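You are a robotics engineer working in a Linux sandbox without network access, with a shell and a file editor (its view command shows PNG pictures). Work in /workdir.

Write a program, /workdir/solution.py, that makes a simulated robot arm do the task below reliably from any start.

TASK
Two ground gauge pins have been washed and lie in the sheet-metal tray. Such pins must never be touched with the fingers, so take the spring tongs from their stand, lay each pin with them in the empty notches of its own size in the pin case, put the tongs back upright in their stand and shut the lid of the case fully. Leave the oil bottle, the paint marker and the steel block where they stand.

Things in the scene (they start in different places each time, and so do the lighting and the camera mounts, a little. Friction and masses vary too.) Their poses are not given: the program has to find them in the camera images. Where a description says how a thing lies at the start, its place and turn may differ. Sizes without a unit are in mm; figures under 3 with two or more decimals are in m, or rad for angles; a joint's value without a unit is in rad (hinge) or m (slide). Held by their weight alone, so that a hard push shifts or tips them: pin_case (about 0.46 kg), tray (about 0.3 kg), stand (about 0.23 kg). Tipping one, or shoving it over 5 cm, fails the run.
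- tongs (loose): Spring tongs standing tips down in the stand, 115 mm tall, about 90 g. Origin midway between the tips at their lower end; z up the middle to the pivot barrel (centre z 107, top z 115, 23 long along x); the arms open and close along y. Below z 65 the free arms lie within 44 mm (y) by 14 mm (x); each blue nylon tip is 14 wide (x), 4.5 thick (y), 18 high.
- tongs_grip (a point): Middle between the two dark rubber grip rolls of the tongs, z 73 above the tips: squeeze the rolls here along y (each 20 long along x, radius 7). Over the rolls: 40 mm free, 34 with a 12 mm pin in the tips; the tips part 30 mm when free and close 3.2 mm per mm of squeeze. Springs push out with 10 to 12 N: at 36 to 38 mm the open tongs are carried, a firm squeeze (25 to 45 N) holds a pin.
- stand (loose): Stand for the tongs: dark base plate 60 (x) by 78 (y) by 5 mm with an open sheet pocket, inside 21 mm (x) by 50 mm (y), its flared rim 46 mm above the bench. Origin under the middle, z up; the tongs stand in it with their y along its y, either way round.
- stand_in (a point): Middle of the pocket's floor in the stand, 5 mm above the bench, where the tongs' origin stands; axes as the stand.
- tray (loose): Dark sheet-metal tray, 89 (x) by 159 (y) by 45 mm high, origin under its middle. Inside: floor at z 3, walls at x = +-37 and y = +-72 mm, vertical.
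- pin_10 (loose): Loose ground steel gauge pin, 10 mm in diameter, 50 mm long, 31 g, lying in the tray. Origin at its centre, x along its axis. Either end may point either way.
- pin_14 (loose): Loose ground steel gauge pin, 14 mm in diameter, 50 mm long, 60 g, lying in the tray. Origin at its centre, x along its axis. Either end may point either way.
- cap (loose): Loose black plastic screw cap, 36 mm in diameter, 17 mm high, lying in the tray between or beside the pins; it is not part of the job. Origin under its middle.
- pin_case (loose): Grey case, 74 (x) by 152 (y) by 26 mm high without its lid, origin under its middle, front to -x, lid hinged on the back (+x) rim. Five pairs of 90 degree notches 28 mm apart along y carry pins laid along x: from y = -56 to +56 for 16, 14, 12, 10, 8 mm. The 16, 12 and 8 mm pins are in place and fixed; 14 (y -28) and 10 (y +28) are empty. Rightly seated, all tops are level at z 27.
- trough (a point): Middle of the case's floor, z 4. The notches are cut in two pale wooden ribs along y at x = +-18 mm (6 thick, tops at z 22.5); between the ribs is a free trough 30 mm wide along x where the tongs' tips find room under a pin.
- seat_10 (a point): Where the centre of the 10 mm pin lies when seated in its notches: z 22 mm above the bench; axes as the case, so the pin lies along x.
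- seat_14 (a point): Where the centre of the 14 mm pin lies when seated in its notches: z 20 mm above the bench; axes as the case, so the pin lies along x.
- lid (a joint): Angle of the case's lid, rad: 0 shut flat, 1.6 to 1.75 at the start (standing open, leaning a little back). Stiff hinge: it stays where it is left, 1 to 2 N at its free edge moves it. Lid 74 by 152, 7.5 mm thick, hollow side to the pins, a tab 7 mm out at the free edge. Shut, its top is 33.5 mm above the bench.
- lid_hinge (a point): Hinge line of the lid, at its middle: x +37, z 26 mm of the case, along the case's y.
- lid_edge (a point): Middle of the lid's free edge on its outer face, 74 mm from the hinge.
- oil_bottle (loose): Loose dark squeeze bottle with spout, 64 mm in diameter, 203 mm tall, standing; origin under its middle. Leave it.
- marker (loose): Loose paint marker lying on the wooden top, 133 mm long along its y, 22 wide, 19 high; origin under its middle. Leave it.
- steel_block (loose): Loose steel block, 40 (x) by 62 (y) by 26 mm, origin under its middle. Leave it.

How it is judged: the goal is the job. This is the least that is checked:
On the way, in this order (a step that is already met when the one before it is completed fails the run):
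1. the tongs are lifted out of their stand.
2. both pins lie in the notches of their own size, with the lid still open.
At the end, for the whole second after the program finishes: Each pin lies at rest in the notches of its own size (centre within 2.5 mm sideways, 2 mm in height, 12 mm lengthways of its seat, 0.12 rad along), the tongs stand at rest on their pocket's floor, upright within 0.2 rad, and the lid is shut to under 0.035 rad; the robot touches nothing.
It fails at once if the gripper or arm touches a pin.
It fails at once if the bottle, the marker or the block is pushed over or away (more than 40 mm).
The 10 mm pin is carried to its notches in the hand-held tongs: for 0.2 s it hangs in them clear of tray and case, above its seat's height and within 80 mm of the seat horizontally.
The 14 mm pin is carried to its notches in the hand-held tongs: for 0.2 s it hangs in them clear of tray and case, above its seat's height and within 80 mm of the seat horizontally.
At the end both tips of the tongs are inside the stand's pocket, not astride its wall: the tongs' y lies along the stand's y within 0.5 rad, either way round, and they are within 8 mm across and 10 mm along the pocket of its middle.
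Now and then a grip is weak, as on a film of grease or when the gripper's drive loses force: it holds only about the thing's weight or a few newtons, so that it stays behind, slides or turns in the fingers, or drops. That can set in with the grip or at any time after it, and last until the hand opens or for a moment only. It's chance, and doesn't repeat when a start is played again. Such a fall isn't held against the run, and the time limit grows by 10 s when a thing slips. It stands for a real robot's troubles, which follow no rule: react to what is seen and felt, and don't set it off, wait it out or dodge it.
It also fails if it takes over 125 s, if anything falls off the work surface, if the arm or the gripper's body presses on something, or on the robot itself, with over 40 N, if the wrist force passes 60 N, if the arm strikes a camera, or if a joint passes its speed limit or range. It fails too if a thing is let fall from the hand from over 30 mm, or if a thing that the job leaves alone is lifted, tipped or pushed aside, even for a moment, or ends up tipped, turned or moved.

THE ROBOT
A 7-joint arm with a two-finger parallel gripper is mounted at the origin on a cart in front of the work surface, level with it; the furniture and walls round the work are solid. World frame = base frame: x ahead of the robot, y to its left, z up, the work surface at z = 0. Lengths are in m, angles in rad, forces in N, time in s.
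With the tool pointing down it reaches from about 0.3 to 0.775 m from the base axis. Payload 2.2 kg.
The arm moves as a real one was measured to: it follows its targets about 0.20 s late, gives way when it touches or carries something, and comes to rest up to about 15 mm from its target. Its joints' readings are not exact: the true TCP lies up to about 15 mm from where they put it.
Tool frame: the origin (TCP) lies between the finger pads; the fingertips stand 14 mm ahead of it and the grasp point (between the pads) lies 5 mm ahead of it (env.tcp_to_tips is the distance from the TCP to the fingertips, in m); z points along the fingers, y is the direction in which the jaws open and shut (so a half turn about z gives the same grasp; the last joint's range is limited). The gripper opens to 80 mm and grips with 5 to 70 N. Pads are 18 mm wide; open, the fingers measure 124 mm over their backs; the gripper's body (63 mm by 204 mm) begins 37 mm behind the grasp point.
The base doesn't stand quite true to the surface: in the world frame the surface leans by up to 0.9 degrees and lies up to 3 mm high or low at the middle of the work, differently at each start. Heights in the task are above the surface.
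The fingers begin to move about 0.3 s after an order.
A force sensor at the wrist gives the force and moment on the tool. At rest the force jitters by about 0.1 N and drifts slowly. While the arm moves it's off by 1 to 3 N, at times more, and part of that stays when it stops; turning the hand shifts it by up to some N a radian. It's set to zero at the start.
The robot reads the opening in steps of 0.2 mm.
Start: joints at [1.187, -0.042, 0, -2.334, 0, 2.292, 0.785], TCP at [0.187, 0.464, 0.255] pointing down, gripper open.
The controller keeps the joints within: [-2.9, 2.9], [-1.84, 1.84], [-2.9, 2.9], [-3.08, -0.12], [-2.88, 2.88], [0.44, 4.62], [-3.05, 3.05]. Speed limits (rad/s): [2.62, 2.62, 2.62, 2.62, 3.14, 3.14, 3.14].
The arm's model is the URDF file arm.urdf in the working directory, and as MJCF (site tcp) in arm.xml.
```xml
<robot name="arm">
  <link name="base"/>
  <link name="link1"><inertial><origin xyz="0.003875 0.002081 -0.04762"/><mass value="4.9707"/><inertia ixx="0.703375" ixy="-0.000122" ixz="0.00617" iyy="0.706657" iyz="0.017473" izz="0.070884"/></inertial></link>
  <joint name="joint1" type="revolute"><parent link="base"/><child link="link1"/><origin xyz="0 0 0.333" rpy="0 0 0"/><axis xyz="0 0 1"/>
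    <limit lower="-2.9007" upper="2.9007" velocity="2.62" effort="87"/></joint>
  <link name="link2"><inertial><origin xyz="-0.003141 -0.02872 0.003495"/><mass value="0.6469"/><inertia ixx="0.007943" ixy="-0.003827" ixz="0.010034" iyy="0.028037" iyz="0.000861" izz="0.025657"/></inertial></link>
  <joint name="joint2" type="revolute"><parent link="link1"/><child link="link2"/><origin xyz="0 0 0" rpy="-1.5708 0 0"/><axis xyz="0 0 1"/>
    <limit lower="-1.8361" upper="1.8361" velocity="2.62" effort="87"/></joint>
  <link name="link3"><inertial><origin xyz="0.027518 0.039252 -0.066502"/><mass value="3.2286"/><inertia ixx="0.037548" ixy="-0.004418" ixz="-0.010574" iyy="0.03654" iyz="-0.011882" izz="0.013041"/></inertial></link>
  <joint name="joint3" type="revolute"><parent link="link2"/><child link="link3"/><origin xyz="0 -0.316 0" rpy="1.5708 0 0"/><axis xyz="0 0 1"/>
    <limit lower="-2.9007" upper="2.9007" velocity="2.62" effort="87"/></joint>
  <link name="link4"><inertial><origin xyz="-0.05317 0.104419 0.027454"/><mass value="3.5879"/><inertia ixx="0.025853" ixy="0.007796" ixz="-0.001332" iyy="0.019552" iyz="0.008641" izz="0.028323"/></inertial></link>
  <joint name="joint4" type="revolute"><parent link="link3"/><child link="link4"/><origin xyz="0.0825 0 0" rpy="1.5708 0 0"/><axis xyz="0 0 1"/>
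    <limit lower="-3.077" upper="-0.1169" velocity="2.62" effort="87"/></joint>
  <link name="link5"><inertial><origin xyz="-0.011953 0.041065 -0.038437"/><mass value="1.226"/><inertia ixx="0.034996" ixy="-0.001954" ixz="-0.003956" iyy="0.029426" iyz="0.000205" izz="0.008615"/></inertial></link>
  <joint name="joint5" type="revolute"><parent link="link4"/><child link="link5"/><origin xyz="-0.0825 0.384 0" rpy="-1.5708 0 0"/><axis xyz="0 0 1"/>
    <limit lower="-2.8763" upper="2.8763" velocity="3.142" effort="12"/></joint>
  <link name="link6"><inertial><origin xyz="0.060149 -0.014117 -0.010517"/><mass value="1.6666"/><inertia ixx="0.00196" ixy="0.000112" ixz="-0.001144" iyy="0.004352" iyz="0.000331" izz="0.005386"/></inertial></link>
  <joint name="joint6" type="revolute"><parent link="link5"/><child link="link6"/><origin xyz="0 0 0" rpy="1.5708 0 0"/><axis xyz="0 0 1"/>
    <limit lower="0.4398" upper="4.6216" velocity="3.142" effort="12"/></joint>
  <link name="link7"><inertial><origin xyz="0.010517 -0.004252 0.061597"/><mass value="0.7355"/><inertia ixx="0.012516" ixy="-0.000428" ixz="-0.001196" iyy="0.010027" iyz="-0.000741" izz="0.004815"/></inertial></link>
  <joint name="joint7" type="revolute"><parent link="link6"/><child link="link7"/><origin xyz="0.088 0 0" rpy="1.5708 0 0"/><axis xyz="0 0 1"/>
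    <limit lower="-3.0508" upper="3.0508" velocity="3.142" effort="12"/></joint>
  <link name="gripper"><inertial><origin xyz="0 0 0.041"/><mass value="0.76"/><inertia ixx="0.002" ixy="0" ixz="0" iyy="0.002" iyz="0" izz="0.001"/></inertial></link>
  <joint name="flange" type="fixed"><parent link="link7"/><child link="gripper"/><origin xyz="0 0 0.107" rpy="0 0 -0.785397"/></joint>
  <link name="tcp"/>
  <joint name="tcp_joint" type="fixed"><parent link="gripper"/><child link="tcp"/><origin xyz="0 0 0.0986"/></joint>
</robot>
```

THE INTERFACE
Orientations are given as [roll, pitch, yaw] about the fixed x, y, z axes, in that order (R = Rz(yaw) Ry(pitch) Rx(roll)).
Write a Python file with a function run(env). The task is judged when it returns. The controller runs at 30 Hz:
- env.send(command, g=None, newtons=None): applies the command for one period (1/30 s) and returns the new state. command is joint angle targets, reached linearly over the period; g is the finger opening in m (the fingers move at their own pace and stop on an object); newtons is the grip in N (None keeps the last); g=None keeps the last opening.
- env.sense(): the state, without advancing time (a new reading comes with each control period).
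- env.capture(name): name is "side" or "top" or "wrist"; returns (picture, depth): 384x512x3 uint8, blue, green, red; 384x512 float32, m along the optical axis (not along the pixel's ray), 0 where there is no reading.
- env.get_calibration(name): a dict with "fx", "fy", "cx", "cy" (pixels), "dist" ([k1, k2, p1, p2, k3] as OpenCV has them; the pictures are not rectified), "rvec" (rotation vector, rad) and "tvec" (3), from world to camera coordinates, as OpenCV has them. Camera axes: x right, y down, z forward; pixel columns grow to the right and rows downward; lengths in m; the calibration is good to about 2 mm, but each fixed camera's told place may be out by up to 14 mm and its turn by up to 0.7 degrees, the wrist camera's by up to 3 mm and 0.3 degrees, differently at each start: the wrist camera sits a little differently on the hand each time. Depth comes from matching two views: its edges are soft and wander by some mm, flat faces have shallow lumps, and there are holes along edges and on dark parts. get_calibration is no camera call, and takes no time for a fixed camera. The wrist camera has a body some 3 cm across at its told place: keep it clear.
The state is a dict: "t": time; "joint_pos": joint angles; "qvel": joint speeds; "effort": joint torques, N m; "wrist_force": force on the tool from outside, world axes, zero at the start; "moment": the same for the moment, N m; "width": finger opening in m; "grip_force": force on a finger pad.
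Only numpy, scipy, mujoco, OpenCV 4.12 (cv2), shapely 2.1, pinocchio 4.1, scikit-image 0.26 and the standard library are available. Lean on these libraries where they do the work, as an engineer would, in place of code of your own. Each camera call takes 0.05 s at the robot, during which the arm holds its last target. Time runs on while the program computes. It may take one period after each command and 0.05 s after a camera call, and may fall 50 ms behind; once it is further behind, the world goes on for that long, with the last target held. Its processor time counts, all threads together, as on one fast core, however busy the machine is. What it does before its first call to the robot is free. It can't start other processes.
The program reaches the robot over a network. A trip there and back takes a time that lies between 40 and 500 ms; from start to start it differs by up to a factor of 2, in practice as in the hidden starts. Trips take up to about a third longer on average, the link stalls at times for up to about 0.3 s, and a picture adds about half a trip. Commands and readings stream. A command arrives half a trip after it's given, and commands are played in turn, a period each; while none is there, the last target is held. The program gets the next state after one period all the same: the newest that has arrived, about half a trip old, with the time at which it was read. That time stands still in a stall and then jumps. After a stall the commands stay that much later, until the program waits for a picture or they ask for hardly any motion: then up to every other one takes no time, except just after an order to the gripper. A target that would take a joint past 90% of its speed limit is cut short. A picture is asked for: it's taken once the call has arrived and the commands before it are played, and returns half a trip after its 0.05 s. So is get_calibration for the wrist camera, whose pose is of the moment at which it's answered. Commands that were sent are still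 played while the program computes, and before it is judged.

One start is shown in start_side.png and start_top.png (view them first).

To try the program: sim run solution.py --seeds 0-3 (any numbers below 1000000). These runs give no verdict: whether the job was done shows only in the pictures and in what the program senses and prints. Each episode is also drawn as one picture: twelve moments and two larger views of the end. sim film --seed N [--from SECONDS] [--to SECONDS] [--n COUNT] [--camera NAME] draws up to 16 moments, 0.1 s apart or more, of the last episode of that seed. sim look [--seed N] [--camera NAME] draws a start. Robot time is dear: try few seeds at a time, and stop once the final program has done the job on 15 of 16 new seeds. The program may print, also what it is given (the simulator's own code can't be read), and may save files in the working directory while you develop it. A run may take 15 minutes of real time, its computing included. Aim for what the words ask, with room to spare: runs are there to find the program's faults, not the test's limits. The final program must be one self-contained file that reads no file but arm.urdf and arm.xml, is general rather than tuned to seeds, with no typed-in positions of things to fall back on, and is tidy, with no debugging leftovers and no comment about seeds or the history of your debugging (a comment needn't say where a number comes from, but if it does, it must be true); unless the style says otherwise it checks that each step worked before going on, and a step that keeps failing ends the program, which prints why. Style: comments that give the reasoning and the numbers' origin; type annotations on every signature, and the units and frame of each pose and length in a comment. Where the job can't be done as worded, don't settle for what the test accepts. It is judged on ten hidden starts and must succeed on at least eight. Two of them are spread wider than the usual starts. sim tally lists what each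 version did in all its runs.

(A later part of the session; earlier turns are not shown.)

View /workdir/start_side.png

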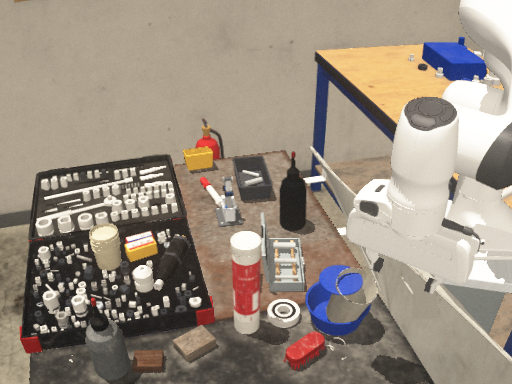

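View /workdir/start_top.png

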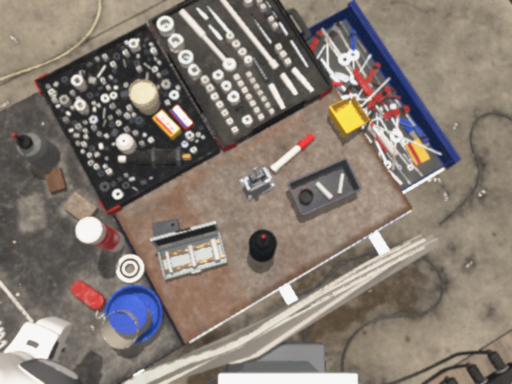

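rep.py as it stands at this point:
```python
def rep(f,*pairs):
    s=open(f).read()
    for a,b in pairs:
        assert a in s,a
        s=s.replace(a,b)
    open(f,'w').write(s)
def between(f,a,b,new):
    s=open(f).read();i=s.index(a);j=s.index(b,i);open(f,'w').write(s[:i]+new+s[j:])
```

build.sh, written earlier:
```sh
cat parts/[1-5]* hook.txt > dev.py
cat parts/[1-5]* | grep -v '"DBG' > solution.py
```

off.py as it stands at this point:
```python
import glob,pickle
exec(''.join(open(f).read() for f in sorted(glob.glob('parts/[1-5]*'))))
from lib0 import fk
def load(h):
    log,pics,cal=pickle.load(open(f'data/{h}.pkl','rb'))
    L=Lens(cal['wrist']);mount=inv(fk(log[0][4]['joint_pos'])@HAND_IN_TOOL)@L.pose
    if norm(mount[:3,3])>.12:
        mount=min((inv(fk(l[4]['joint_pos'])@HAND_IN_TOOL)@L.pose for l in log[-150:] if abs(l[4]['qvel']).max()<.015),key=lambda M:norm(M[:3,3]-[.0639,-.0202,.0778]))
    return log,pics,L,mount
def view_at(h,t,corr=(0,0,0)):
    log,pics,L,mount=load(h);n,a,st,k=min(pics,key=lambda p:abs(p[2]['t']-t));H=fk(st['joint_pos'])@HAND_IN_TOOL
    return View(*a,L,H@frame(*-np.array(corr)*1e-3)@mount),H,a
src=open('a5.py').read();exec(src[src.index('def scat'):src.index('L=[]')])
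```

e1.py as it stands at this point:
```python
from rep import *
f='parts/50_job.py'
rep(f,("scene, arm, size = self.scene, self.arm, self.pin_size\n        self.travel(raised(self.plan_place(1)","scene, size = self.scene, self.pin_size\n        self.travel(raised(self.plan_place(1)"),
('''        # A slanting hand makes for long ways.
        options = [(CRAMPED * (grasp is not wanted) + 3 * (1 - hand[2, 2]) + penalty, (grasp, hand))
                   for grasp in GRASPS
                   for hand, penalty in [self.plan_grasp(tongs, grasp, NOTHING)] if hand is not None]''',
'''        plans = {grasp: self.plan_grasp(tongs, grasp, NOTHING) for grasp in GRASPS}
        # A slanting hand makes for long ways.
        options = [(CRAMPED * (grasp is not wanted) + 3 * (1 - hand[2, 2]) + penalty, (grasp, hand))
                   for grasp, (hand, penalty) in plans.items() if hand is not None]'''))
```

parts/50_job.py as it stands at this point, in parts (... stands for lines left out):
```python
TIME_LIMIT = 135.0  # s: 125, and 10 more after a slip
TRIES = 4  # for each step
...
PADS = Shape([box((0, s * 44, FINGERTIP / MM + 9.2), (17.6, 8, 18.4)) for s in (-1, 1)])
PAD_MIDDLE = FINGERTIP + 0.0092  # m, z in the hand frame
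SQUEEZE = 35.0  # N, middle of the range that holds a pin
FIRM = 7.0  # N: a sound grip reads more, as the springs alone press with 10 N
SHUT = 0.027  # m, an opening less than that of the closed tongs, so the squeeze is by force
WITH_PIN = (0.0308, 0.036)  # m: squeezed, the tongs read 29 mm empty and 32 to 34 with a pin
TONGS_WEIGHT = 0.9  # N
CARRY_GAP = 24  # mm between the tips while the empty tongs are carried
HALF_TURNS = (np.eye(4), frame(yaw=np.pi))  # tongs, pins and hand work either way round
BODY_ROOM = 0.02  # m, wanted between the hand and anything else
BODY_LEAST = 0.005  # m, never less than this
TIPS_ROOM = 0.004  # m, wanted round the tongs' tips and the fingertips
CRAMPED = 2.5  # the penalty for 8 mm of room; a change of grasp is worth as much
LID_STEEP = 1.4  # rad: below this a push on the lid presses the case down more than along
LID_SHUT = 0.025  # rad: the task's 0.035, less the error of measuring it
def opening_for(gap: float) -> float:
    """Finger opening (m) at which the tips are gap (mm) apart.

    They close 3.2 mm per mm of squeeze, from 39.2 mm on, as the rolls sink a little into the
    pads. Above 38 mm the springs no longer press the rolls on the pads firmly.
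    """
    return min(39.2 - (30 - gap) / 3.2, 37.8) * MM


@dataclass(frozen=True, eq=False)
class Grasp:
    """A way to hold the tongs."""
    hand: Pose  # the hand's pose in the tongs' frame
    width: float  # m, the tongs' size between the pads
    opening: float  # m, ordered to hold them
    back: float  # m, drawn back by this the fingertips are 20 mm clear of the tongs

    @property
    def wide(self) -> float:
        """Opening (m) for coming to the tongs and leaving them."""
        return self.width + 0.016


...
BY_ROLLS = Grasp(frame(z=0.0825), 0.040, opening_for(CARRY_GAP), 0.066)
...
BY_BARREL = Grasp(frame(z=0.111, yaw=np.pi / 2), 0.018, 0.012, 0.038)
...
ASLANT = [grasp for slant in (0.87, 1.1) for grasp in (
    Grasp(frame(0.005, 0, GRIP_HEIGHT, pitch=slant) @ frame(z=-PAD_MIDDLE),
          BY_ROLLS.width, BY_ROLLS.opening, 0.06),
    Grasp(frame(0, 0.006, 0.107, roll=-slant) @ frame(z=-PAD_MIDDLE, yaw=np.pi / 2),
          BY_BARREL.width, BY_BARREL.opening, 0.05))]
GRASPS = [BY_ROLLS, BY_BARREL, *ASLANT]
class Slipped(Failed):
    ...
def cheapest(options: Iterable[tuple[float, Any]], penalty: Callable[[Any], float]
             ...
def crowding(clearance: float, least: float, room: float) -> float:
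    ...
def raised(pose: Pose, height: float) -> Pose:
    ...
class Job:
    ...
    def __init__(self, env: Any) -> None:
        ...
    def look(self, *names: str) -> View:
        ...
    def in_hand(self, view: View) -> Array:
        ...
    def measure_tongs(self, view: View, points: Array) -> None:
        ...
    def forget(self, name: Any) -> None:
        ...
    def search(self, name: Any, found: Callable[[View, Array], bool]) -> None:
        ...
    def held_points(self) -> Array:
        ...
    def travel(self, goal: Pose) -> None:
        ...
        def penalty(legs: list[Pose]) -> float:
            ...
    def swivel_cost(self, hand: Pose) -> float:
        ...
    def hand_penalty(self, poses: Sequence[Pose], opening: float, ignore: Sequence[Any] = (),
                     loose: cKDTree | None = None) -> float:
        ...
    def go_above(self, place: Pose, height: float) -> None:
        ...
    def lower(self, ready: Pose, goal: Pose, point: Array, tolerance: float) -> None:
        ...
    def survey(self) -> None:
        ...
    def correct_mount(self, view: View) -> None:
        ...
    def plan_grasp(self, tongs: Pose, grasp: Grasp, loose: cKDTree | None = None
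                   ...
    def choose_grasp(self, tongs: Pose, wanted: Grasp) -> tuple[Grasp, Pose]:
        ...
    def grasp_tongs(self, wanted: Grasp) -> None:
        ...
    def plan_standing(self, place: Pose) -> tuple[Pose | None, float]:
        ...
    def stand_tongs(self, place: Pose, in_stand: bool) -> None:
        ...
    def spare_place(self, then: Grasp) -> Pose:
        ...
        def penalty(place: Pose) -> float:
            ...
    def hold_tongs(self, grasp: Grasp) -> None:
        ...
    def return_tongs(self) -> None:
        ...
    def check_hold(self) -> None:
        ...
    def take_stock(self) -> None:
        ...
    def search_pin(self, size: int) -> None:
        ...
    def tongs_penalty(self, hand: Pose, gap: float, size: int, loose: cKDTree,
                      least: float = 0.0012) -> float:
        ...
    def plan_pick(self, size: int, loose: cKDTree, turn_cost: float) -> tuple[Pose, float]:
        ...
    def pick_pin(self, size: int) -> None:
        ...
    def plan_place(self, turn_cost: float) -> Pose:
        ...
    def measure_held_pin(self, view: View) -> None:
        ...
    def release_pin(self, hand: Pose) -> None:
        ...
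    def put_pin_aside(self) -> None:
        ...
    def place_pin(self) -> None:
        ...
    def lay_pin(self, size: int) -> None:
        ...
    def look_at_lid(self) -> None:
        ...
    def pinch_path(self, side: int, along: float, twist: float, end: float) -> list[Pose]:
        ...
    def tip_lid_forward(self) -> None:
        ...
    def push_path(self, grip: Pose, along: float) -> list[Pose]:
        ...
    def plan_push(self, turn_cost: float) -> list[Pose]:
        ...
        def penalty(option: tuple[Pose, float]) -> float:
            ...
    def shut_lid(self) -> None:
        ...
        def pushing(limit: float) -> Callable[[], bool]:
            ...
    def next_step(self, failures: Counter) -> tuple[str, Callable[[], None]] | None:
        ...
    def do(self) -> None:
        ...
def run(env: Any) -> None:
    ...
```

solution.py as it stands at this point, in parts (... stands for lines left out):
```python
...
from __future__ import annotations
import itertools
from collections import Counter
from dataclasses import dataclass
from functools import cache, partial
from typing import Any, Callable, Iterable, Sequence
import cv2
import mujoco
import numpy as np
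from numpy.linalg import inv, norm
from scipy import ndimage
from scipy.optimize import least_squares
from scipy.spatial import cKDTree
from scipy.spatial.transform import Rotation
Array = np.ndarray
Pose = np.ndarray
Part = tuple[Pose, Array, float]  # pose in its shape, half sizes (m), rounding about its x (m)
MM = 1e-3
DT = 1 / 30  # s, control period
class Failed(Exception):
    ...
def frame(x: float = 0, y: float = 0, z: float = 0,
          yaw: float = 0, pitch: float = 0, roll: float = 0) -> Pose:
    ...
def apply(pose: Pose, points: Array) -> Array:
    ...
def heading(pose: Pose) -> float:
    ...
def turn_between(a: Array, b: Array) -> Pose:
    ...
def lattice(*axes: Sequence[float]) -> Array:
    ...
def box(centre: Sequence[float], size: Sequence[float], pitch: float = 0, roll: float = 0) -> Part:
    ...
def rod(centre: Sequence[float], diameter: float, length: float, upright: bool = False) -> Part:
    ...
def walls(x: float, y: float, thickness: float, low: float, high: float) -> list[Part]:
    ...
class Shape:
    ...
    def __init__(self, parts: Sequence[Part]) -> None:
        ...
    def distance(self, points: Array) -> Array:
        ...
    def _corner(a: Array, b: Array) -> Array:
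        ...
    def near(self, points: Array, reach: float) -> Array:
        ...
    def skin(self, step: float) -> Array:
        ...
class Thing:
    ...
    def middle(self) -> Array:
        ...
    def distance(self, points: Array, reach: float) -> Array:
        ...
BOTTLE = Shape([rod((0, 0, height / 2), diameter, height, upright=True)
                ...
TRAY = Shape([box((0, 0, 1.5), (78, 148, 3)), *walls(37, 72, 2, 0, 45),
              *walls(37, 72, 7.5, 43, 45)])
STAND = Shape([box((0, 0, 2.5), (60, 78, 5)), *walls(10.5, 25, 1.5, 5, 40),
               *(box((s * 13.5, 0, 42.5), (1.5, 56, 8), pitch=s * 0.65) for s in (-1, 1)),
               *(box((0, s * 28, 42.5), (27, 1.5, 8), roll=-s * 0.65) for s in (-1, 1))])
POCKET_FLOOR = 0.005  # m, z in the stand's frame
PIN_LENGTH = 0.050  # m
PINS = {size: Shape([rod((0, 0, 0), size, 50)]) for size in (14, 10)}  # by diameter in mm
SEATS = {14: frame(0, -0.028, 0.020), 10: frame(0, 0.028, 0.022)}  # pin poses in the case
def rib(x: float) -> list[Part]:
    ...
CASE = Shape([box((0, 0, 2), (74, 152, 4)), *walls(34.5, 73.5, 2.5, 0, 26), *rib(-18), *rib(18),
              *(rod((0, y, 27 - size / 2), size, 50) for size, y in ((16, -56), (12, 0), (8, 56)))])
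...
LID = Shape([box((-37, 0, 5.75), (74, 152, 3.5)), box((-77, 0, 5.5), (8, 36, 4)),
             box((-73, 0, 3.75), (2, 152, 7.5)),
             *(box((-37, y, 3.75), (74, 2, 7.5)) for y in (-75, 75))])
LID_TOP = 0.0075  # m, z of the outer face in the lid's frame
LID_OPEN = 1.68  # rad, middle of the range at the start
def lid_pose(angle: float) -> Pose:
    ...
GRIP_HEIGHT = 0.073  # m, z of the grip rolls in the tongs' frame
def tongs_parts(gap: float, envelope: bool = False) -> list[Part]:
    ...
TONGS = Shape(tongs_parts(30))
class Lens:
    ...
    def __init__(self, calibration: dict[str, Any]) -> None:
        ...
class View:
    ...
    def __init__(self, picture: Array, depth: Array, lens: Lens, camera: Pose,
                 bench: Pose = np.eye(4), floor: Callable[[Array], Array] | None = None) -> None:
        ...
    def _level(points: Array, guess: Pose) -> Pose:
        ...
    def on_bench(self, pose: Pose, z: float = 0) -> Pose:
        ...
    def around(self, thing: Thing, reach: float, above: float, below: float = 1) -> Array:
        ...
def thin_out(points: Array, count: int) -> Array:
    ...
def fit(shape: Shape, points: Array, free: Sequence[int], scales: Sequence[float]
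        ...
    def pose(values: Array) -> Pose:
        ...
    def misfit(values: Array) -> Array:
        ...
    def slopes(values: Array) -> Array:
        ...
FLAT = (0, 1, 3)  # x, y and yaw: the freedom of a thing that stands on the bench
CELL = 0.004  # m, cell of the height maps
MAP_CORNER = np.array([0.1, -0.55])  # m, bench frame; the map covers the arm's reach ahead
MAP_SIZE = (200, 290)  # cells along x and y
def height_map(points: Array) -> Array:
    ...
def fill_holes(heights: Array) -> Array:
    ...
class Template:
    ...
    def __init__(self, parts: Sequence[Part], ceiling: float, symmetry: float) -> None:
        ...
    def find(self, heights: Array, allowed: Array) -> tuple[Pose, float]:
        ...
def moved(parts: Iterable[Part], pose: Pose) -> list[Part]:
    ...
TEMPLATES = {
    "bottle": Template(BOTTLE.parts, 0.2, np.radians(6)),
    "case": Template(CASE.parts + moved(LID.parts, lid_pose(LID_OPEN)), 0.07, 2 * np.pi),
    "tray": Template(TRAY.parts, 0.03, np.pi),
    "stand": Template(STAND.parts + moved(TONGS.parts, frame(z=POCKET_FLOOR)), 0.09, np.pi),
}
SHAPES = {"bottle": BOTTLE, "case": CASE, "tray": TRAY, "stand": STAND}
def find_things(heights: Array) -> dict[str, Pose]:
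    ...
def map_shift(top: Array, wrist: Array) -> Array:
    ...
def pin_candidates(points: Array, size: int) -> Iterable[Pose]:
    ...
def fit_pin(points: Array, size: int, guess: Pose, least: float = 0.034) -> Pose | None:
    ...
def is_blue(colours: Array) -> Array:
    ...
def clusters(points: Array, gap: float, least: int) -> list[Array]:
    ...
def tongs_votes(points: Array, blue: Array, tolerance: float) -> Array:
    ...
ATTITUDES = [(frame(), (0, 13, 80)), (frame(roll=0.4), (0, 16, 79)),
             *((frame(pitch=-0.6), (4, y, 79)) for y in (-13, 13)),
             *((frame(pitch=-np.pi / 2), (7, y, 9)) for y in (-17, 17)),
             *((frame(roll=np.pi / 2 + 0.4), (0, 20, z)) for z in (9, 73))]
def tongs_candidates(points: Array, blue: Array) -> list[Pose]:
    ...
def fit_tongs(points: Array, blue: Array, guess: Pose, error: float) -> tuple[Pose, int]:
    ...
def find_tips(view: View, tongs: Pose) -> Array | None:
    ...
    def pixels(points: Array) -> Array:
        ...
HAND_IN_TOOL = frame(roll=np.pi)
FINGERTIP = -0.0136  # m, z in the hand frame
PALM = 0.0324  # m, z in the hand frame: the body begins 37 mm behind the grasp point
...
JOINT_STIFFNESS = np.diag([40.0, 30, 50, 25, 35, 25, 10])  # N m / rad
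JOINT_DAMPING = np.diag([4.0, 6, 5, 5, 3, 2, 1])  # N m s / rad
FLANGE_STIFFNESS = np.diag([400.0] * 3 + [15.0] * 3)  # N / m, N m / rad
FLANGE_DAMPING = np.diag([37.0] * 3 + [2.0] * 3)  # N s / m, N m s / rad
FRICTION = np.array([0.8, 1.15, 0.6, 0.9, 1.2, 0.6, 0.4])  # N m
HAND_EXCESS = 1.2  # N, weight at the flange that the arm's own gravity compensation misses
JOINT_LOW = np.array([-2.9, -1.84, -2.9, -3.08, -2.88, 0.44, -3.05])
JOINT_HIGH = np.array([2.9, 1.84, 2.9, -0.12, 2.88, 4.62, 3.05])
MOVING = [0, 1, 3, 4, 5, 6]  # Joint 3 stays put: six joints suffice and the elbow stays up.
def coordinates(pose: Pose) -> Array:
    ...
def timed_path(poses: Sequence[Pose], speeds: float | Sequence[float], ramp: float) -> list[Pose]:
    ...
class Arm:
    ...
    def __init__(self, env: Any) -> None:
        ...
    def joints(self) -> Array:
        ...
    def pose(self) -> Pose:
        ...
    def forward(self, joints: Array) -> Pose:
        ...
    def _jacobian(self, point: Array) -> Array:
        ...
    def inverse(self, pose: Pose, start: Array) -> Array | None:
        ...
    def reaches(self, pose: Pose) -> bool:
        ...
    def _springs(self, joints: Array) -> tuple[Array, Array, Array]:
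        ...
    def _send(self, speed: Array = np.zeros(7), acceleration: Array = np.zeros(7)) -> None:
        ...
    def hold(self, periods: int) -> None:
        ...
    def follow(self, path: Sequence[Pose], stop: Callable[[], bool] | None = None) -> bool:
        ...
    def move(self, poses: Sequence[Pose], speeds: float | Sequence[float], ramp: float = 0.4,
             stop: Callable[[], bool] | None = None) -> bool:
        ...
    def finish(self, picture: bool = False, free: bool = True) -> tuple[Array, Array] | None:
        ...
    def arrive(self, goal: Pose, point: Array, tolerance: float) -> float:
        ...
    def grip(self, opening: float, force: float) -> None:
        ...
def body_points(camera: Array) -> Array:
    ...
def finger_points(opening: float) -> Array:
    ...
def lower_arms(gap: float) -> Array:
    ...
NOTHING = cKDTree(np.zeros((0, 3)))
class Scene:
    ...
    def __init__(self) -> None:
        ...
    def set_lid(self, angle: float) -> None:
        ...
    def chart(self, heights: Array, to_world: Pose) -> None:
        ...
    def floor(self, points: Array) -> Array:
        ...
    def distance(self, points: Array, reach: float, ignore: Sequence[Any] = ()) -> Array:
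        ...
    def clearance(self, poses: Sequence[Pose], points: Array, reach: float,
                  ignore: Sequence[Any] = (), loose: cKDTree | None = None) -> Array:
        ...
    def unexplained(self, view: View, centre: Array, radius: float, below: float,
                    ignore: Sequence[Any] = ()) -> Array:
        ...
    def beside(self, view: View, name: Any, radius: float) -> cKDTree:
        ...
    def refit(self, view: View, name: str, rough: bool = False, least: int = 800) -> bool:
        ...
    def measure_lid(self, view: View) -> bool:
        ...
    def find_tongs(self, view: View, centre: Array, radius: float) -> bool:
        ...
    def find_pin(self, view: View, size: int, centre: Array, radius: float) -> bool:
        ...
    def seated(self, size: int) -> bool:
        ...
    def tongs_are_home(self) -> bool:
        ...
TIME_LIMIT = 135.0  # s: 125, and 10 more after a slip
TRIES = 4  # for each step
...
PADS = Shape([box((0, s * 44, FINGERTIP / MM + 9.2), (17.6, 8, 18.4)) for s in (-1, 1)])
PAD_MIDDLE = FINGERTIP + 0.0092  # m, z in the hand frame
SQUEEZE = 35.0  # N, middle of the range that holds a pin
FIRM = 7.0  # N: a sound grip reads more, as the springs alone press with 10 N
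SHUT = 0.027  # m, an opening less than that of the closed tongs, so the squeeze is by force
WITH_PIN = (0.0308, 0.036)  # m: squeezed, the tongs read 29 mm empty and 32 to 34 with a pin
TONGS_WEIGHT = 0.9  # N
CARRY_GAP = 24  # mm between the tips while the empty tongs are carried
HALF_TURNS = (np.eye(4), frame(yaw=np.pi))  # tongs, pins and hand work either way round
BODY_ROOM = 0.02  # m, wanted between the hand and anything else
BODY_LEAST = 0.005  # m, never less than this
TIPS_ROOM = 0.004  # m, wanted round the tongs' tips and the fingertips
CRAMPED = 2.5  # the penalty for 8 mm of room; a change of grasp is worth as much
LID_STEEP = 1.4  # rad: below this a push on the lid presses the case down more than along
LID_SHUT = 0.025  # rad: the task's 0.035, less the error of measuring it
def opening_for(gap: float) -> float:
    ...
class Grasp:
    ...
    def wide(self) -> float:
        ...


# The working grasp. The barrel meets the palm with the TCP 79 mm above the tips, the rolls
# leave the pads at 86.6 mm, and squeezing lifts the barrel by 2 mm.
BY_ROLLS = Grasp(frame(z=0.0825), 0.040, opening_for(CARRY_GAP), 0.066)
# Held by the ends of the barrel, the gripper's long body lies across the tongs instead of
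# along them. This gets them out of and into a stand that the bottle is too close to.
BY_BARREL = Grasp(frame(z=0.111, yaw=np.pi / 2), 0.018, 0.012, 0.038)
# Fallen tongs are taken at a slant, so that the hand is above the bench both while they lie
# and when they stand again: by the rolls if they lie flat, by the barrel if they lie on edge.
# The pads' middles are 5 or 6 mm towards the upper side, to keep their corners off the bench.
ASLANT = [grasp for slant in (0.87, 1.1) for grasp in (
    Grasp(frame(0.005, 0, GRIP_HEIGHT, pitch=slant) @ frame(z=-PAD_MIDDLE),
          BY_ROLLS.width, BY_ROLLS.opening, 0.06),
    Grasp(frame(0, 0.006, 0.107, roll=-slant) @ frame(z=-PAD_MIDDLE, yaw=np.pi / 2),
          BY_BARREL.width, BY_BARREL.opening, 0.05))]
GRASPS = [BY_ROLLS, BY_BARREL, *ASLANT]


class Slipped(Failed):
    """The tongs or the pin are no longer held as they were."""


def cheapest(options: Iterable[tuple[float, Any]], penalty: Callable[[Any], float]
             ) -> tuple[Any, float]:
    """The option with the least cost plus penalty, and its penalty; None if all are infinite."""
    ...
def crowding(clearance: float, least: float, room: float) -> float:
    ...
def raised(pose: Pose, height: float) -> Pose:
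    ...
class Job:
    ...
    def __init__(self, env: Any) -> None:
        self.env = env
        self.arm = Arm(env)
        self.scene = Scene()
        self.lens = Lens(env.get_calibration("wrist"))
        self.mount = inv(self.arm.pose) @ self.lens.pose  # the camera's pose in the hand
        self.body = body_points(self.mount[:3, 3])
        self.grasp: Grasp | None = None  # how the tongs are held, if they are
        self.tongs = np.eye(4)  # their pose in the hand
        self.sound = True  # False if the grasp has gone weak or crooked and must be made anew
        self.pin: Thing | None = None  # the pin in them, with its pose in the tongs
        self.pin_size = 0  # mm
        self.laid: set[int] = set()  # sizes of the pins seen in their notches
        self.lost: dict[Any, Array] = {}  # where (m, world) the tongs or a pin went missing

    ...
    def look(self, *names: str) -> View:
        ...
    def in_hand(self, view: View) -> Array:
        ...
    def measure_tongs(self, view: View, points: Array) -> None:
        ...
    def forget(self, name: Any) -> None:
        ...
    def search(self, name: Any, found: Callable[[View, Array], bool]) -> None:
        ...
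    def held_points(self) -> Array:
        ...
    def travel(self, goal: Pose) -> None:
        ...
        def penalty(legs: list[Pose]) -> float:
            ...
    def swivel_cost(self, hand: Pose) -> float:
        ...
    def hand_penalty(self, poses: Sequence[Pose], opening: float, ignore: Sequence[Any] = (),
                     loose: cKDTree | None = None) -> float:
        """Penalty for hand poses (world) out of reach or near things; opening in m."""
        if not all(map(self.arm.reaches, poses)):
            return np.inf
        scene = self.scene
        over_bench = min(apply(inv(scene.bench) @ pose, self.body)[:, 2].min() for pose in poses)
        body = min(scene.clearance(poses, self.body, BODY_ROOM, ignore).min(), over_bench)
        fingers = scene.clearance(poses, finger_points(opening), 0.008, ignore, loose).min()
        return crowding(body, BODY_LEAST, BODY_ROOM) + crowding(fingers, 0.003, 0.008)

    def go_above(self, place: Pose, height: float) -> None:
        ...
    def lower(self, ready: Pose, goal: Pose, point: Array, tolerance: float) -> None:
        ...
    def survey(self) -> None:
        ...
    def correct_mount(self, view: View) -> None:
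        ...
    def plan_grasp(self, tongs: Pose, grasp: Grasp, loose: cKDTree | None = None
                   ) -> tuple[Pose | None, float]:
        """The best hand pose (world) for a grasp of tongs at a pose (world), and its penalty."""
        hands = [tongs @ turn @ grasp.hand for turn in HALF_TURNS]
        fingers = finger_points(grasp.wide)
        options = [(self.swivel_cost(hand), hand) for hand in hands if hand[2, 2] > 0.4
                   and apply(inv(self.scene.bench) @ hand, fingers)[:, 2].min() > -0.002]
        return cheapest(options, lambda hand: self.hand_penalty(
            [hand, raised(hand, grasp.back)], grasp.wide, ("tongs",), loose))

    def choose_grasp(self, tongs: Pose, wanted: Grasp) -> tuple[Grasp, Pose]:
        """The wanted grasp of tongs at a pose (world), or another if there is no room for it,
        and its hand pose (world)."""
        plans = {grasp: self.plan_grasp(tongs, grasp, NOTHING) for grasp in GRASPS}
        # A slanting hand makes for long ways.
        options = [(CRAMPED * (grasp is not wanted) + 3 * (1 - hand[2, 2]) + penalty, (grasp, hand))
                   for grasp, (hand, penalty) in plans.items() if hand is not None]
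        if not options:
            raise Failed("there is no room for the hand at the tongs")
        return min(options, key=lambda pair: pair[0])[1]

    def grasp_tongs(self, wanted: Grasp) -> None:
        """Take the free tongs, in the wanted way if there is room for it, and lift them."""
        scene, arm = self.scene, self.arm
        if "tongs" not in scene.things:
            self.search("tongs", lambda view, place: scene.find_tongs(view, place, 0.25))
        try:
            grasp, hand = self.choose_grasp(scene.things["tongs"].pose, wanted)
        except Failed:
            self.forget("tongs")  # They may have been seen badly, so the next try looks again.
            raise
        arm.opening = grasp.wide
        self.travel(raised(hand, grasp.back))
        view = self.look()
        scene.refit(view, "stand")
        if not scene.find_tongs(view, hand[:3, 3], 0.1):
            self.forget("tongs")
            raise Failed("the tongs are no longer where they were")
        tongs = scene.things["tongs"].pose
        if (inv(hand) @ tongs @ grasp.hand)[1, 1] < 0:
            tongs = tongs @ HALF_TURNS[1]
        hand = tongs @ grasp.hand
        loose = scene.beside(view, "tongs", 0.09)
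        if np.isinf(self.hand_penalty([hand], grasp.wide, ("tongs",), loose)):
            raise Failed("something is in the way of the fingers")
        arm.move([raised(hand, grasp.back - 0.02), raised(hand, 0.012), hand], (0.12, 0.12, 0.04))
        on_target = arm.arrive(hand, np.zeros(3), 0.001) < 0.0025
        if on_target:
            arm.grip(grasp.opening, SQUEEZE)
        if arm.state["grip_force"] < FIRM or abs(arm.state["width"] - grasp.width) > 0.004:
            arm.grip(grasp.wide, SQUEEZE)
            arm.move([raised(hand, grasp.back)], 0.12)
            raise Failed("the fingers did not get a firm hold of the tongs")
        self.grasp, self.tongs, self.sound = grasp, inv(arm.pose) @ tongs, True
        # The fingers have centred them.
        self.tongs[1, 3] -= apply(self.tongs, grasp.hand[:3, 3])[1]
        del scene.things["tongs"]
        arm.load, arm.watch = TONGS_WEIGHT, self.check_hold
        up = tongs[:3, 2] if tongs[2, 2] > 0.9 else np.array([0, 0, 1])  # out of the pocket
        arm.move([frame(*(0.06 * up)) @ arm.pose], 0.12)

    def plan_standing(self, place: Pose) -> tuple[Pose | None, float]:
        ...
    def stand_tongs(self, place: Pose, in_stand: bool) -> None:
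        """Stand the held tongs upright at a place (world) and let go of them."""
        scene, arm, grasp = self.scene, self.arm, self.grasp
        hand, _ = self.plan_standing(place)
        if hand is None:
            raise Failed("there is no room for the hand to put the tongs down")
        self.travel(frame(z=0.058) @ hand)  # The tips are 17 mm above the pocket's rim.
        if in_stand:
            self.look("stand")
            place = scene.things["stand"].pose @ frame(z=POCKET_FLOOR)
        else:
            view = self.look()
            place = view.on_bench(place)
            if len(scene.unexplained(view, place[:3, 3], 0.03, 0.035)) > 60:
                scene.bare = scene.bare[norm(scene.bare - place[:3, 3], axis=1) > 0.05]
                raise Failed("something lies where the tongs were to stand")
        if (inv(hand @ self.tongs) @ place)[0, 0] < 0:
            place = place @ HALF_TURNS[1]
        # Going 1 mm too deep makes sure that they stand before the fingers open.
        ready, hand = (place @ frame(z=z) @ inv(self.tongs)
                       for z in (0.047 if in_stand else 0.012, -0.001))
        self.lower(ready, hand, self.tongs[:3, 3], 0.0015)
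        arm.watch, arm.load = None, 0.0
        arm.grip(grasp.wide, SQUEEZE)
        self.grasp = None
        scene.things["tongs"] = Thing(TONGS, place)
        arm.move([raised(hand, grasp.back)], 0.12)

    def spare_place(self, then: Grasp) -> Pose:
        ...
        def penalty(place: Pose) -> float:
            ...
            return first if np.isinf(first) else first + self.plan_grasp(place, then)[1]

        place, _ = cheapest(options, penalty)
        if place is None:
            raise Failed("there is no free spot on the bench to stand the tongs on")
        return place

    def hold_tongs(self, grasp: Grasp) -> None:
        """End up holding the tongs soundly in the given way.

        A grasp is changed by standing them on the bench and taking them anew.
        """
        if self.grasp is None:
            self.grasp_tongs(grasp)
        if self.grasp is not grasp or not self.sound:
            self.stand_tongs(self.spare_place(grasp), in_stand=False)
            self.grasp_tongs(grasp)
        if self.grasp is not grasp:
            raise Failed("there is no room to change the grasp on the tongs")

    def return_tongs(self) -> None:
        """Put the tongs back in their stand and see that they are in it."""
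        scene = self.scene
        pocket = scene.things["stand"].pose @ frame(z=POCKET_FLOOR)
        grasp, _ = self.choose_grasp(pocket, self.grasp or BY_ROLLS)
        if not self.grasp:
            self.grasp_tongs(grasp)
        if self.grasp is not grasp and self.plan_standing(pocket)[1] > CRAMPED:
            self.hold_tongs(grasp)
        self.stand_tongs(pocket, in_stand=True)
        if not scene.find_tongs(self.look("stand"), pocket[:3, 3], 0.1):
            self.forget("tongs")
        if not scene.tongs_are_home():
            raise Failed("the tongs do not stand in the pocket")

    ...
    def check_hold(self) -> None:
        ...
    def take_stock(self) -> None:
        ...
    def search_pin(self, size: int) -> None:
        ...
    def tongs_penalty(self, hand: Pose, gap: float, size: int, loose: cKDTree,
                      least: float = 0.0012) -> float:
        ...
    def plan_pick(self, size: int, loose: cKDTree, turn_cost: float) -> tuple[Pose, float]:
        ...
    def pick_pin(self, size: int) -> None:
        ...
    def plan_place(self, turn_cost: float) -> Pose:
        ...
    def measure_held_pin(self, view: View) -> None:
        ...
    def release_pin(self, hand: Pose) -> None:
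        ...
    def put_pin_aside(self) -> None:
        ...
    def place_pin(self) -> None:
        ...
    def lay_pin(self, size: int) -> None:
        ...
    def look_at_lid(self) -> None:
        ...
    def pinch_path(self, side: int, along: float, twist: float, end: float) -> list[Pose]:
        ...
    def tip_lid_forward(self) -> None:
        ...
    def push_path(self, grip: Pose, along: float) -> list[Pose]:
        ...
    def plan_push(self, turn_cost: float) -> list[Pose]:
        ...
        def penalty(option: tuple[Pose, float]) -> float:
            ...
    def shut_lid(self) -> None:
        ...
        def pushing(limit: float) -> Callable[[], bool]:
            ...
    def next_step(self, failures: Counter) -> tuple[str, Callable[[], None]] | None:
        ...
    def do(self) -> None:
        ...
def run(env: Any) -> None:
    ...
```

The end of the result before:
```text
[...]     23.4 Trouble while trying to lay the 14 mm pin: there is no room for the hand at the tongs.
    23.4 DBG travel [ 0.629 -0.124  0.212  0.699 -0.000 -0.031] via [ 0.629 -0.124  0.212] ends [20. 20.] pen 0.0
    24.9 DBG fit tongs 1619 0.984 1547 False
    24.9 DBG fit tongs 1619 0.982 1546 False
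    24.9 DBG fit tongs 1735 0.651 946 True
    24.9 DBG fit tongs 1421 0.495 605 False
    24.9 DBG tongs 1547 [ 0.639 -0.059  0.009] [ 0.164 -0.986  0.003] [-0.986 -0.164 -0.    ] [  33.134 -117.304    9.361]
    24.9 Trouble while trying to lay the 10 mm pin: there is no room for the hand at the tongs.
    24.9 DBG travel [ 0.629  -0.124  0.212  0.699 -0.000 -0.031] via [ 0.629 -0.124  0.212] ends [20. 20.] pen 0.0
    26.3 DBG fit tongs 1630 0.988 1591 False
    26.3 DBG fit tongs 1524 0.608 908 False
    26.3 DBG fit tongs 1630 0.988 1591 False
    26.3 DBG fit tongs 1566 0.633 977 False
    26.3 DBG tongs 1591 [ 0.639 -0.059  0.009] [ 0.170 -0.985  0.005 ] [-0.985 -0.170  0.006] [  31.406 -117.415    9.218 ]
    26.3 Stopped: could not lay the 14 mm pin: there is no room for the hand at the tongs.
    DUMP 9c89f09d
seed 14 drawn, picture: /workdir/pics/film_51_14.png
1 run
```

```bash
cd /workdir && cat > replay.py <<'E'
exec(open('off.py').read())
np.set_printoptions(precision=4,suppress=True,linewidth=170)
class Over(Exception):pass
class Env:
    def __init__(s,h):
        s.log,s.pics,s.cal=pickle.load(open(f'data/{h}.pkl','rb'));s.k=0;s.i=0;s.st=s.log[0][4]
    def sense(s):return s.st
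    def send(s,q,g=None,n=None):
        lim=s.pics[s.i][3] if s.i<len(s.pics) else len(s.log)
        s.st=s.log[min(s.k,lim-1)][4];s.k+=1;return s.st
    def capture(s,n):
        if s.i>=len(s.pics):raise Over
        _,a,s.st,s.k=s.pics[s.i];s.i+=1;return a
    def get_calibration(s,n):
        if s.k:s.st=s.log[min(s.k,len(s.log)-1)][4]
        return s.cal[n]
def replay(h):
    j=Job(Env(h))
    f=j.forget
    def forget(n):j.gone=j.scene.things[n].pose;f(n)
    j.forget=forget
    try:j.do()
    except (Over,Failed) as e:print('END',repr(e))
    return j
E
cat > t9.py <<'E'
exec(open('replay.py').read())
j=replay('9c89f09d');T=j.gone;sc=j.scene
print('T',T)
for g in ASLANT[::2]+[Grasp(frame(0.005,0,GRIP_HEIGHT,pitch=s)@frame(z=-PAD_MIDDLE),.04,.037,.06) for s in (1.3,1.57)]:
  for turn in HALF_TURNS:
    for fl in HALF_TURNS:
      h=T@turn@g.hand@fl
      if h[2,2]<.4:continue
      P=apply(h,j.body)
      print('R',round(h[2,2],2),j.arm.reaches(h),apply(inv(sc.bench),P)[:,2].min().round(4),{n:round(t.distance(P,.03).min(),4) for n,t in sc.things.items()},sc.clutter.query(P)[0].min().round(4),apply(inv(sc.bench)@h,finger_points(g.wide))[:,2].min().round(4))
E
python t9.py | grep -v DBG
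```

```text
Trouble while trying to lay the 14 mm pin: the grip on the tongs fell to 0.0 N.
Trouble while trying to lay the 10 mm pin: there is no room for the hand at the tongs.
Trouble while trying to lay the 14 mm pin: there is no room for the hand at the tongs.
Trouble while trying to lay the 10 mm pin: there is no room for the hand at the tongs.
Trouble while trying to lay the 14 mm pin: there is no room for the hand at the tongs.
Trouble while trying to lay the 10 mm pin: there is no room for the hand at the tongs.
END Failed('could not lay the 14 mm pin: there is no room for the hand at the tongs')
T [[-0.0156 -0.9854  0.1696  0.6387]
 [ 0.0296 -0.17   -0.985  -0.059 ]
 [ 0.9994 -0.0103  0.0318  0.0204]
 [ 0.      0.      0.      1.    ]]
R 0.78 True 0.022 {'bottle': np.float64(0.03), 'case': np.float64(0.03), 'tray': np.float64(-0.0004), 'stand': np.float64(0.03), 'lid': np.float64(0.03)} 0.0021 0.0015
R 0.78 True 0.0128 {'bottle': np.float64(0.03), 'case': np.float64(0.03), 'tray': np.float64(-0.0004), 'stand': np.float64(0.03), 'lid': np.float64(0.03)} 0.0021 0.0015
R 0.91 True 0.0327 {'bottle': np.float64(0.03), 'case': np.float64(0.03), 'tray': np.float64(-0.0001), 'stand': np.float64(0.03), 'lid': np.float64(0.03)} 0.0014 0.0021
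R 0.91 True 0.0327 {'bottle': np.float64(0.03), 'case': np.float64(0.03), 'tray': np.float64(-0.0001), 'stand': np.float64(0.03), 'lid': np.float64(0.03)} 0.0014 0.0021
R 0.97 True 0.0412 {'bottle': np.float64(0.03), 'case': np.float64(0.03), 'tray': np.float64(-0.0004), 'stand': np.float64(0.03), 'lid': np.float64(0.03)} 0.0059 0.0031
R 0.97 True 0.0412 {'bottle': np.float64(0.03), 'case': np.float64(0.03), 'tray': np.float64(-0.0004), 'stand': np.float64(0.03), 'lid': np.float64(0.03)} 0.0059 0.0031
R 1.0 True 0.0506 {'bottle': np.float64(0.03), 'case': np.float64(0.03), 'tray': np.float64(0.0066), 'stand': np.float64(0.03), 'lid': np.float64(0.03)} 0.0097 0.0051
R 1.0 True 0.0506 {'bottle': np.float64(0.03), 'case': np.float64(0.03), 'tray': np.float64(0.0066), 'stand': np.float64(0.03), 'lid': np.float64(0.03)} 0.0097 0.0051
```

```bash
cd /workdir && cat > e1.py <<'E'
from rep import *
f='parts/50_job.py'
between(f,'# Fallen tongs are taken at a slant','class Slipped','''

def slanting(flat: float, on_edge: float) -> list[Grasp]:
    """Grasps of fallen tongs, with the hand slanted against them by the given angles (rad):
    by the rolls if they lie flat, and by the barrel if they lie on edge."""
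    # The pads' middles are 5 or 6 mm towards the upper side, to keep their corners off the bench.
    return [Grasp(frame(0.005, 0, GRIP_HEIGHT, pitch=flat) @ frame(z=-PAD_MIDDLE),
                  BY_ROLLS.width, BY_ROLLS.opening, 0.06),
            Grasp(frame(0, 0.006, 0.107, roll=-on_edge) @ frame(z=-PAD_MIDDLE, yaw=np.pi / 2),
                  BY_BARREL.width, BY_BARREL.opening, 0.05)]


# With these the hand is above the bench both while the tongs lie and when they stand again.
ASLANT = slanting(0.87, 0.87) + slanting(1.1, 1.1)
# With these it points straight down at the fallen tongs, and can only carry them to more room.
CARRYING = slanting(np.pi / 2, np.pi / 2 + 0.4)
GRASPS = [BY_ROLLS, BY_BARREL, *ASLANT, *CARRYING]


''')
rep(f,("frame(yaw=np.pi / 2), 0.018, 0.012, 0.038)\n\n\n\n","frame(yaw=np.pi / 2), 0.018, 0.012, 0.038)\n\n\n") if 0 else ("0.018, 0.012, 0.038)\n","0.018, 0.012, 0.038)\n"),
('''        # A slanting hand makes for long ways.
        options = [(CRAMPED * (grasp is not wanted) + 3 * (1 - hand[2, 2]) + penalty, (grasp, hand))
''','''        # A slanting hand makes for long ways, and carrying the tongs away first for longer ones.
        options = [(CRAMPED * (grasp is not wanted) + 3 * (1 - hand[2, 2]) + 6 * (grasp in CARRYING)
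                    + penalty, (grasp, hand))
'''),
('''        self.grasp, self.tongs, self.sound = grasp, inv(arm.pose) @ tongs, True
''','''        self.grasp, self.tongs, self.sound = grasp, inv(arm.pose) @ tongs, True
        self.rest = inv(view.on_bench(arm.pose)) @ arm.pose
'''),
('''        self.sound = True  # False if''','''        self.rest = np.eye(4)  # the hand's pose when it took them, above the bench under it
        self.sound = True  # False if'''),
('''        scene, arm, grasp = self.scene, self.arm, self.grasp
        hand, _ = self.plan_standing(place)''','''        scene = self.scene
        hand, _ = self.plan_standing(place)'''),
('''        # Going 1 mm too deep makes sure that they stand before the fingers open.
        ready, hand = (place @ frame(z=z) @ inv(self.tongs)
                       for z in (0.047 if in_stand else 0.012, -0.001))
        self.lower(ready, hand, self.tongs[:3, 3], 0.0015)
        arm.watch, arm.load = None, 0.0
        arm.grip(grasp.wide, SQUEEZE)
        self.grasp = None
        scene.things["tongs"] = Thing(TONGS, place)
        arm.move([raised(hand, grasp.back)], 0.12)
''','''        self.release_tongs(place, 0.047 if in_stand else 0.012)

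    def release_tongs(self, place: Pose, height: float) -> None:
        """Lower the held tongs to a place (world) from height (m) above it, and let go."""
        arm, grasp = self.arm, self.grasp
        # Going 1 mm too deep makes sure that they rest before the fingers open.
        ready, hand = (frame(*(z * self.scene.bench[:3, 2])) @ place @ inv(self.tongs)
                       for z in (height, -0.001))
        self.lower(ready, hand, self.tongs[:3, 3], 0.0015)
        arm.watch, arm.load = None, 0.0
        arm.grip(grasp.wide, SQUEEZE)
        self.grasp = None
        self.scene.things["tongs"] = Thing(TONGS, place)
        arm.move([raised(hand, grasp.back)], 0.12)

    def carry_tongs_clear(self) -> None:
        """Lay fallen tongs down as they lay, but where there is room to take them aslant."""
        scene, here = self.scene, self.arm.pose
        ways = norm((scene.bare - here[:3, 3])[:, :2], axis=1)
        options = [(5 * ways[k] + abs(turn) / 2, frame(*scene.bare[k], heading(here) + turn))
                   for k in np.argsort(ways)[:300:3] for turn in np.arange(-3, 5) * np.pi / 4]
        held = self.held_points()

        def penalty(spot: Pose) -> float:
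            hand = spot @ self.rest
            if scene.clearance([hand], held, 0.015)[0] < 0.015:
                return np.inf
            then = min(self.plan_grasp(hand @ self.tongs, grasp)[1] for grasp in ASLANT)
            return then if np.isinf(then) else then + self.hand_penalty([hand], self.grasp.wide)

        spot, _ = cheapest(options, penalty)
        if spot is None:
            raise Failed("there is no free spot on the bench to lay the tongs on")
        self.travel(frame(z=0.05) @ spot @ self.rest)
        self.release_tongs(self.look().on_bench(spot) @ self.rest @ self.tongs, 0.012)
'''),
('''        if self.grasp is None:
            self.grasp_tongs(grasp)
        if self.grasp is not grasp or not''','''        self.take_up_tongs(grasp)
        if self.grasp is not grasp or not'''),
('''    def hold_tongs(self, grasp''','''    def take_up_tongs(self, wanted: Grasp) -> None:
        """End up holding the tongs in some way in which they can be stood upright."""
        if self.grasp is None:
            self.grasp_tongs(wanted)
        if self.grasp in CARRYING:
            self.carry_tongs_clear()
            self.grasp_tongs(wanted)

    def hold_tongs(self, grasp'''),
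('''        if not self.grasp:
            self.grasp_tongs(grasp)
        if self.grasp is not grasp and''','''        self.take_up_tongs(grasp)
        if self.grasp is not grasp and'''),
('''options = [(self.swivel_cost(hand), hand) for hand in hands if hand[2, 2] > 0.4
''','''options = [(self.swivel_cost(hand), hand) for hand in hands if hand[2, 2] > 0.4
'''))
E
python e1.py; sh build.sh; python -m pyflakes solution.py; awk 'length>100{print FILENAME":"FNR": "length}' solution.py; sed -n '/^BY_BARREL/,/^def slanting/p;/def plan_grasp/,/def choose/p' solution.py
```

```text
BY_BARREL = Grasp(frame(z=0.111, yaw=np.pi / 2), 0.018, 0.012, 0.038)


def slanting(flat: float, on_edge: float) -> list[Grasp]:
    def plan_grasp(self, tongs: Pose, grasp: Grasp, loose: cKDTree | None = None
                   ) -> tuple[Pose | None, float]:
        """The best hand pose (world) for a grasp of tongs at a pose (world), and its penalty."""
        hands = [tongs @ turn @ grasp.hand for turn in HALF_TURNS]
        fingers = finger_points(grasp.wide)
        options = [(self.swivel_cost(hand), hand) for hand in hands if hand[2, 2] > 0.4
                   and apply(inv(self.scene.bench) @ hand, fingers)[:, 2].min() > -0.002]
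        return cheapest(options, lambda hand: self.hand_penalty(
            [hand, raised(hand, grasp.back)], grasp.wide, ("tongs",), loose))

    def choose_grasp(self, tongs: Pose, wanted: Grasp) -> tuple[Grasp, Pose]:
```

```bash
cd /workdir && cat > e1.py <<'E'
from rep import *
f='parts/50_job.py'
rep(f,("        self.rest = inv(view.on_bench(arm.pose)) @ arm.pose\n",""),
("        self.rest = np.eye(4)  # the hand's pose when it took them, above the bench under it\n",""),
("        held = self.held_points()\n\n        def penalty(spot","""        held = self.held_points()
        rest = frame(z=-held[:, 2].min())  # the hand above a spot on which the tongs lie

        def penalty(spot"""),("self.rest","rest"),
("Lay fallen tongs down as they lay, but where","Lay the carried tongs down again, where"))
E
python e1.py; sh build.sh; cat > t9.py <<'E'
exec(open('replay.py').read())
import time
j=Job(Env('9c89f09d'))
tr=j.travel
def travel(g):
    if j.arm.state['t']>18:j.goal=g;raise Over
    tr(g)
j.travel=travel
try:j.do()
except Over:pass
sc=j.scene;T=sc.things.pop('tongs').pose
g,h=j.choose_grasp(T,BY_ROLLS);print(GRASPS.index(g),h)
j.grasp=g;j.tongs=inv(h)@T;j.arm.opening=g.opening
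q=j.arm.inverse(frame(z=.06)@h,j.arm.joints);j.arm.state=dict(j.arm.state,joint_pos=q)
t0=time.time()
try:j.carry_tongs_clear()
except Over:print(j.goal,time.time()-t0)
T=frame(z=-.05)@j.goal@j.tongs
g,h=j.choose_grasp(T,BY_ROLLS);print(GRASPS.index(g),h,j.plan_grasp(T,g)[1])
j.grasp=g;j.tongs=inv(h)@T
q=j.arm.inverse(frame(z=.06)@h,j.arm.joints);j.arm.state=dict(j.arm.state,joint_pos=q)
t0=time.time();print(j.spare_place(BY_ROLLS),time.time()-t0)
E
python t9.py | grep -v DBG
```

```text
Trouble while trying to lay the 14 mm pin: the grip on the tongs fell to 0.0 N.
Trouble while trying to lay the 10 mm pin: there is no room for the hand at the tongs.
Traceback (most recent call last):
  File "/workdir/t9.py", line 11, in <module>
    sc=j.scene;T=sc.things.pop('tongs').pose
                 ~~~~~~~~~~~~~^^^^^^^^^
KeyError: 'tongs'
```

```bash
cd /workdir && cat > t10.py <<'E'
exec(open('replay.py').read())
j=Job(Env('9c89f09d'))
def forget(n):raise Over
j.forget=forget
try:j.do()
except Over:pass
sc=j.scene;T=sc.things['tongs'].pose;print(T)
g=CARRYING[0]
for turn in HALF_TURNS:
      h=T@turn@g.hand
      if h[2,2]<.4:continue
      for H in (h,raised(h,g.back)):
       for P in (apply(H,j.body),apply(H,finger_points(g.wide))):
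        print('R',round(h[2,2],2),j.arm.reaches(H),coordinates(H),apply(inv(sc.bench),P)[:,2].min().round(4),{n:float(round(t.distance(P,.03).min(),4)) for n,t in sc.things.items()},sc.clutter.query(P)[0].min().round(4))
E
python t10.py | grep -v DBG
```

```text
Trouble while trying to lay the 14 mm pin: the grip on the tongs fell to 0.0 N.
[[-0.0092 -0.9846  0.1747  0.639 ]
 [ 0.0237 -0.1748 -0.9843 -0.0586]
 [ 0.9997 -0.0049  0.0249  0.022 ]
 [ 0.      0.      0.      1.    ]]
R 1.0 True [ 0.6517 -0.1303  0.0332  1.7464  0.0249 -0.0049] 0.05 {'bottle': 0.03, 'case': 0.03, 'tray': 0.0068, 'stand': 0.03, 'lid': 0.03, 'tongs': 0.03} 0.01
R 1.0 True [ 0.6517 -0.1303  0.0332  1.7464  0.0249 -0.0049] 0.005 {'bottle': 0.03, 'case': 0.03, 'tray': -0.0009, 'stand': 0.03, 'lid': 0.03, 'tongs': 0.0083} 0.0098
R 1.0 True [ 0.6511 -0.1288  0.0932  1.7464  0.0249 -0.0049] 0.11 {'bottle': 0.03, 'case': 0.03, 'tray': 0.03, 'stand': 0.03, 'lid': 0.03, 'tongs': 0.03} 0.0692
R 1.0 True [ 0.6511 -0.1288  0.0932  1.7464  0.0249 -0.0049] 0.065 {'bottle': 0.03, 'case': 0.03, 'tray': 0.021, 'stand': 0.03, 'lid': 0.03, 'tongs': 0.03} 0.0487
```

```bash
cd /workdir && cat > e1.py <<'E'
from rep import *
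f='parts/50_job.py'
rep(f,("""20 mm clear of the tongs

""","""20 mm clear of the tongs
    play: float = 0.016  # m, by which the fingers open wider than the tongs

"""),("return self.width + 0.016","return self.width + self.play"),
("def slanting(flat: float, on_edge: float) ->","def slanting(flat: float, on_edge: float, play: float) ->"),
('''    by the rolls if they lie flat, and by the barrel if they lie on edge."""''','''    by the rolls if they lie flat, and by the barrel if they lie on edge. play is in m."""'''),
("BY_ROLLS.opening, 0.06)","BY_ROLLS.opening, 0.06, play)"),
("BY_BARREL.width, BY_BARREL.opening, 0.05)]","BY_BARREL.width, BY_BARREL.opening, 0.05, play + 0.005)]"),
("slanting(0.87, 0.87) + slanting(1.1, 1.1)","slanting(0.87, 0.87, 0.016) + slanting(1.1, 1.1, 0.016)"),
("np.pi / 2 + 0.4)\nGRASPS","np.pi / 2 + 0.4, 0.007)\nGRASPS"),
("    # The pads' middles are 5 or 6 mm towards the upper side, to keep their corners off the bench.\n",
"    # The pads' middles are 5 or 6 mm towards the upper side, to keep their corners off the bench.\n    # The barrel's heads stand out 5 mm beyond the length on which the pads close.\n"))
E
grep -h "DBG grip" logs/*.txt | awk '{print $4}' | cut -c1-6 | sort | uniq -c
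```

```text
      2 0.0173
     19 0.0375
```

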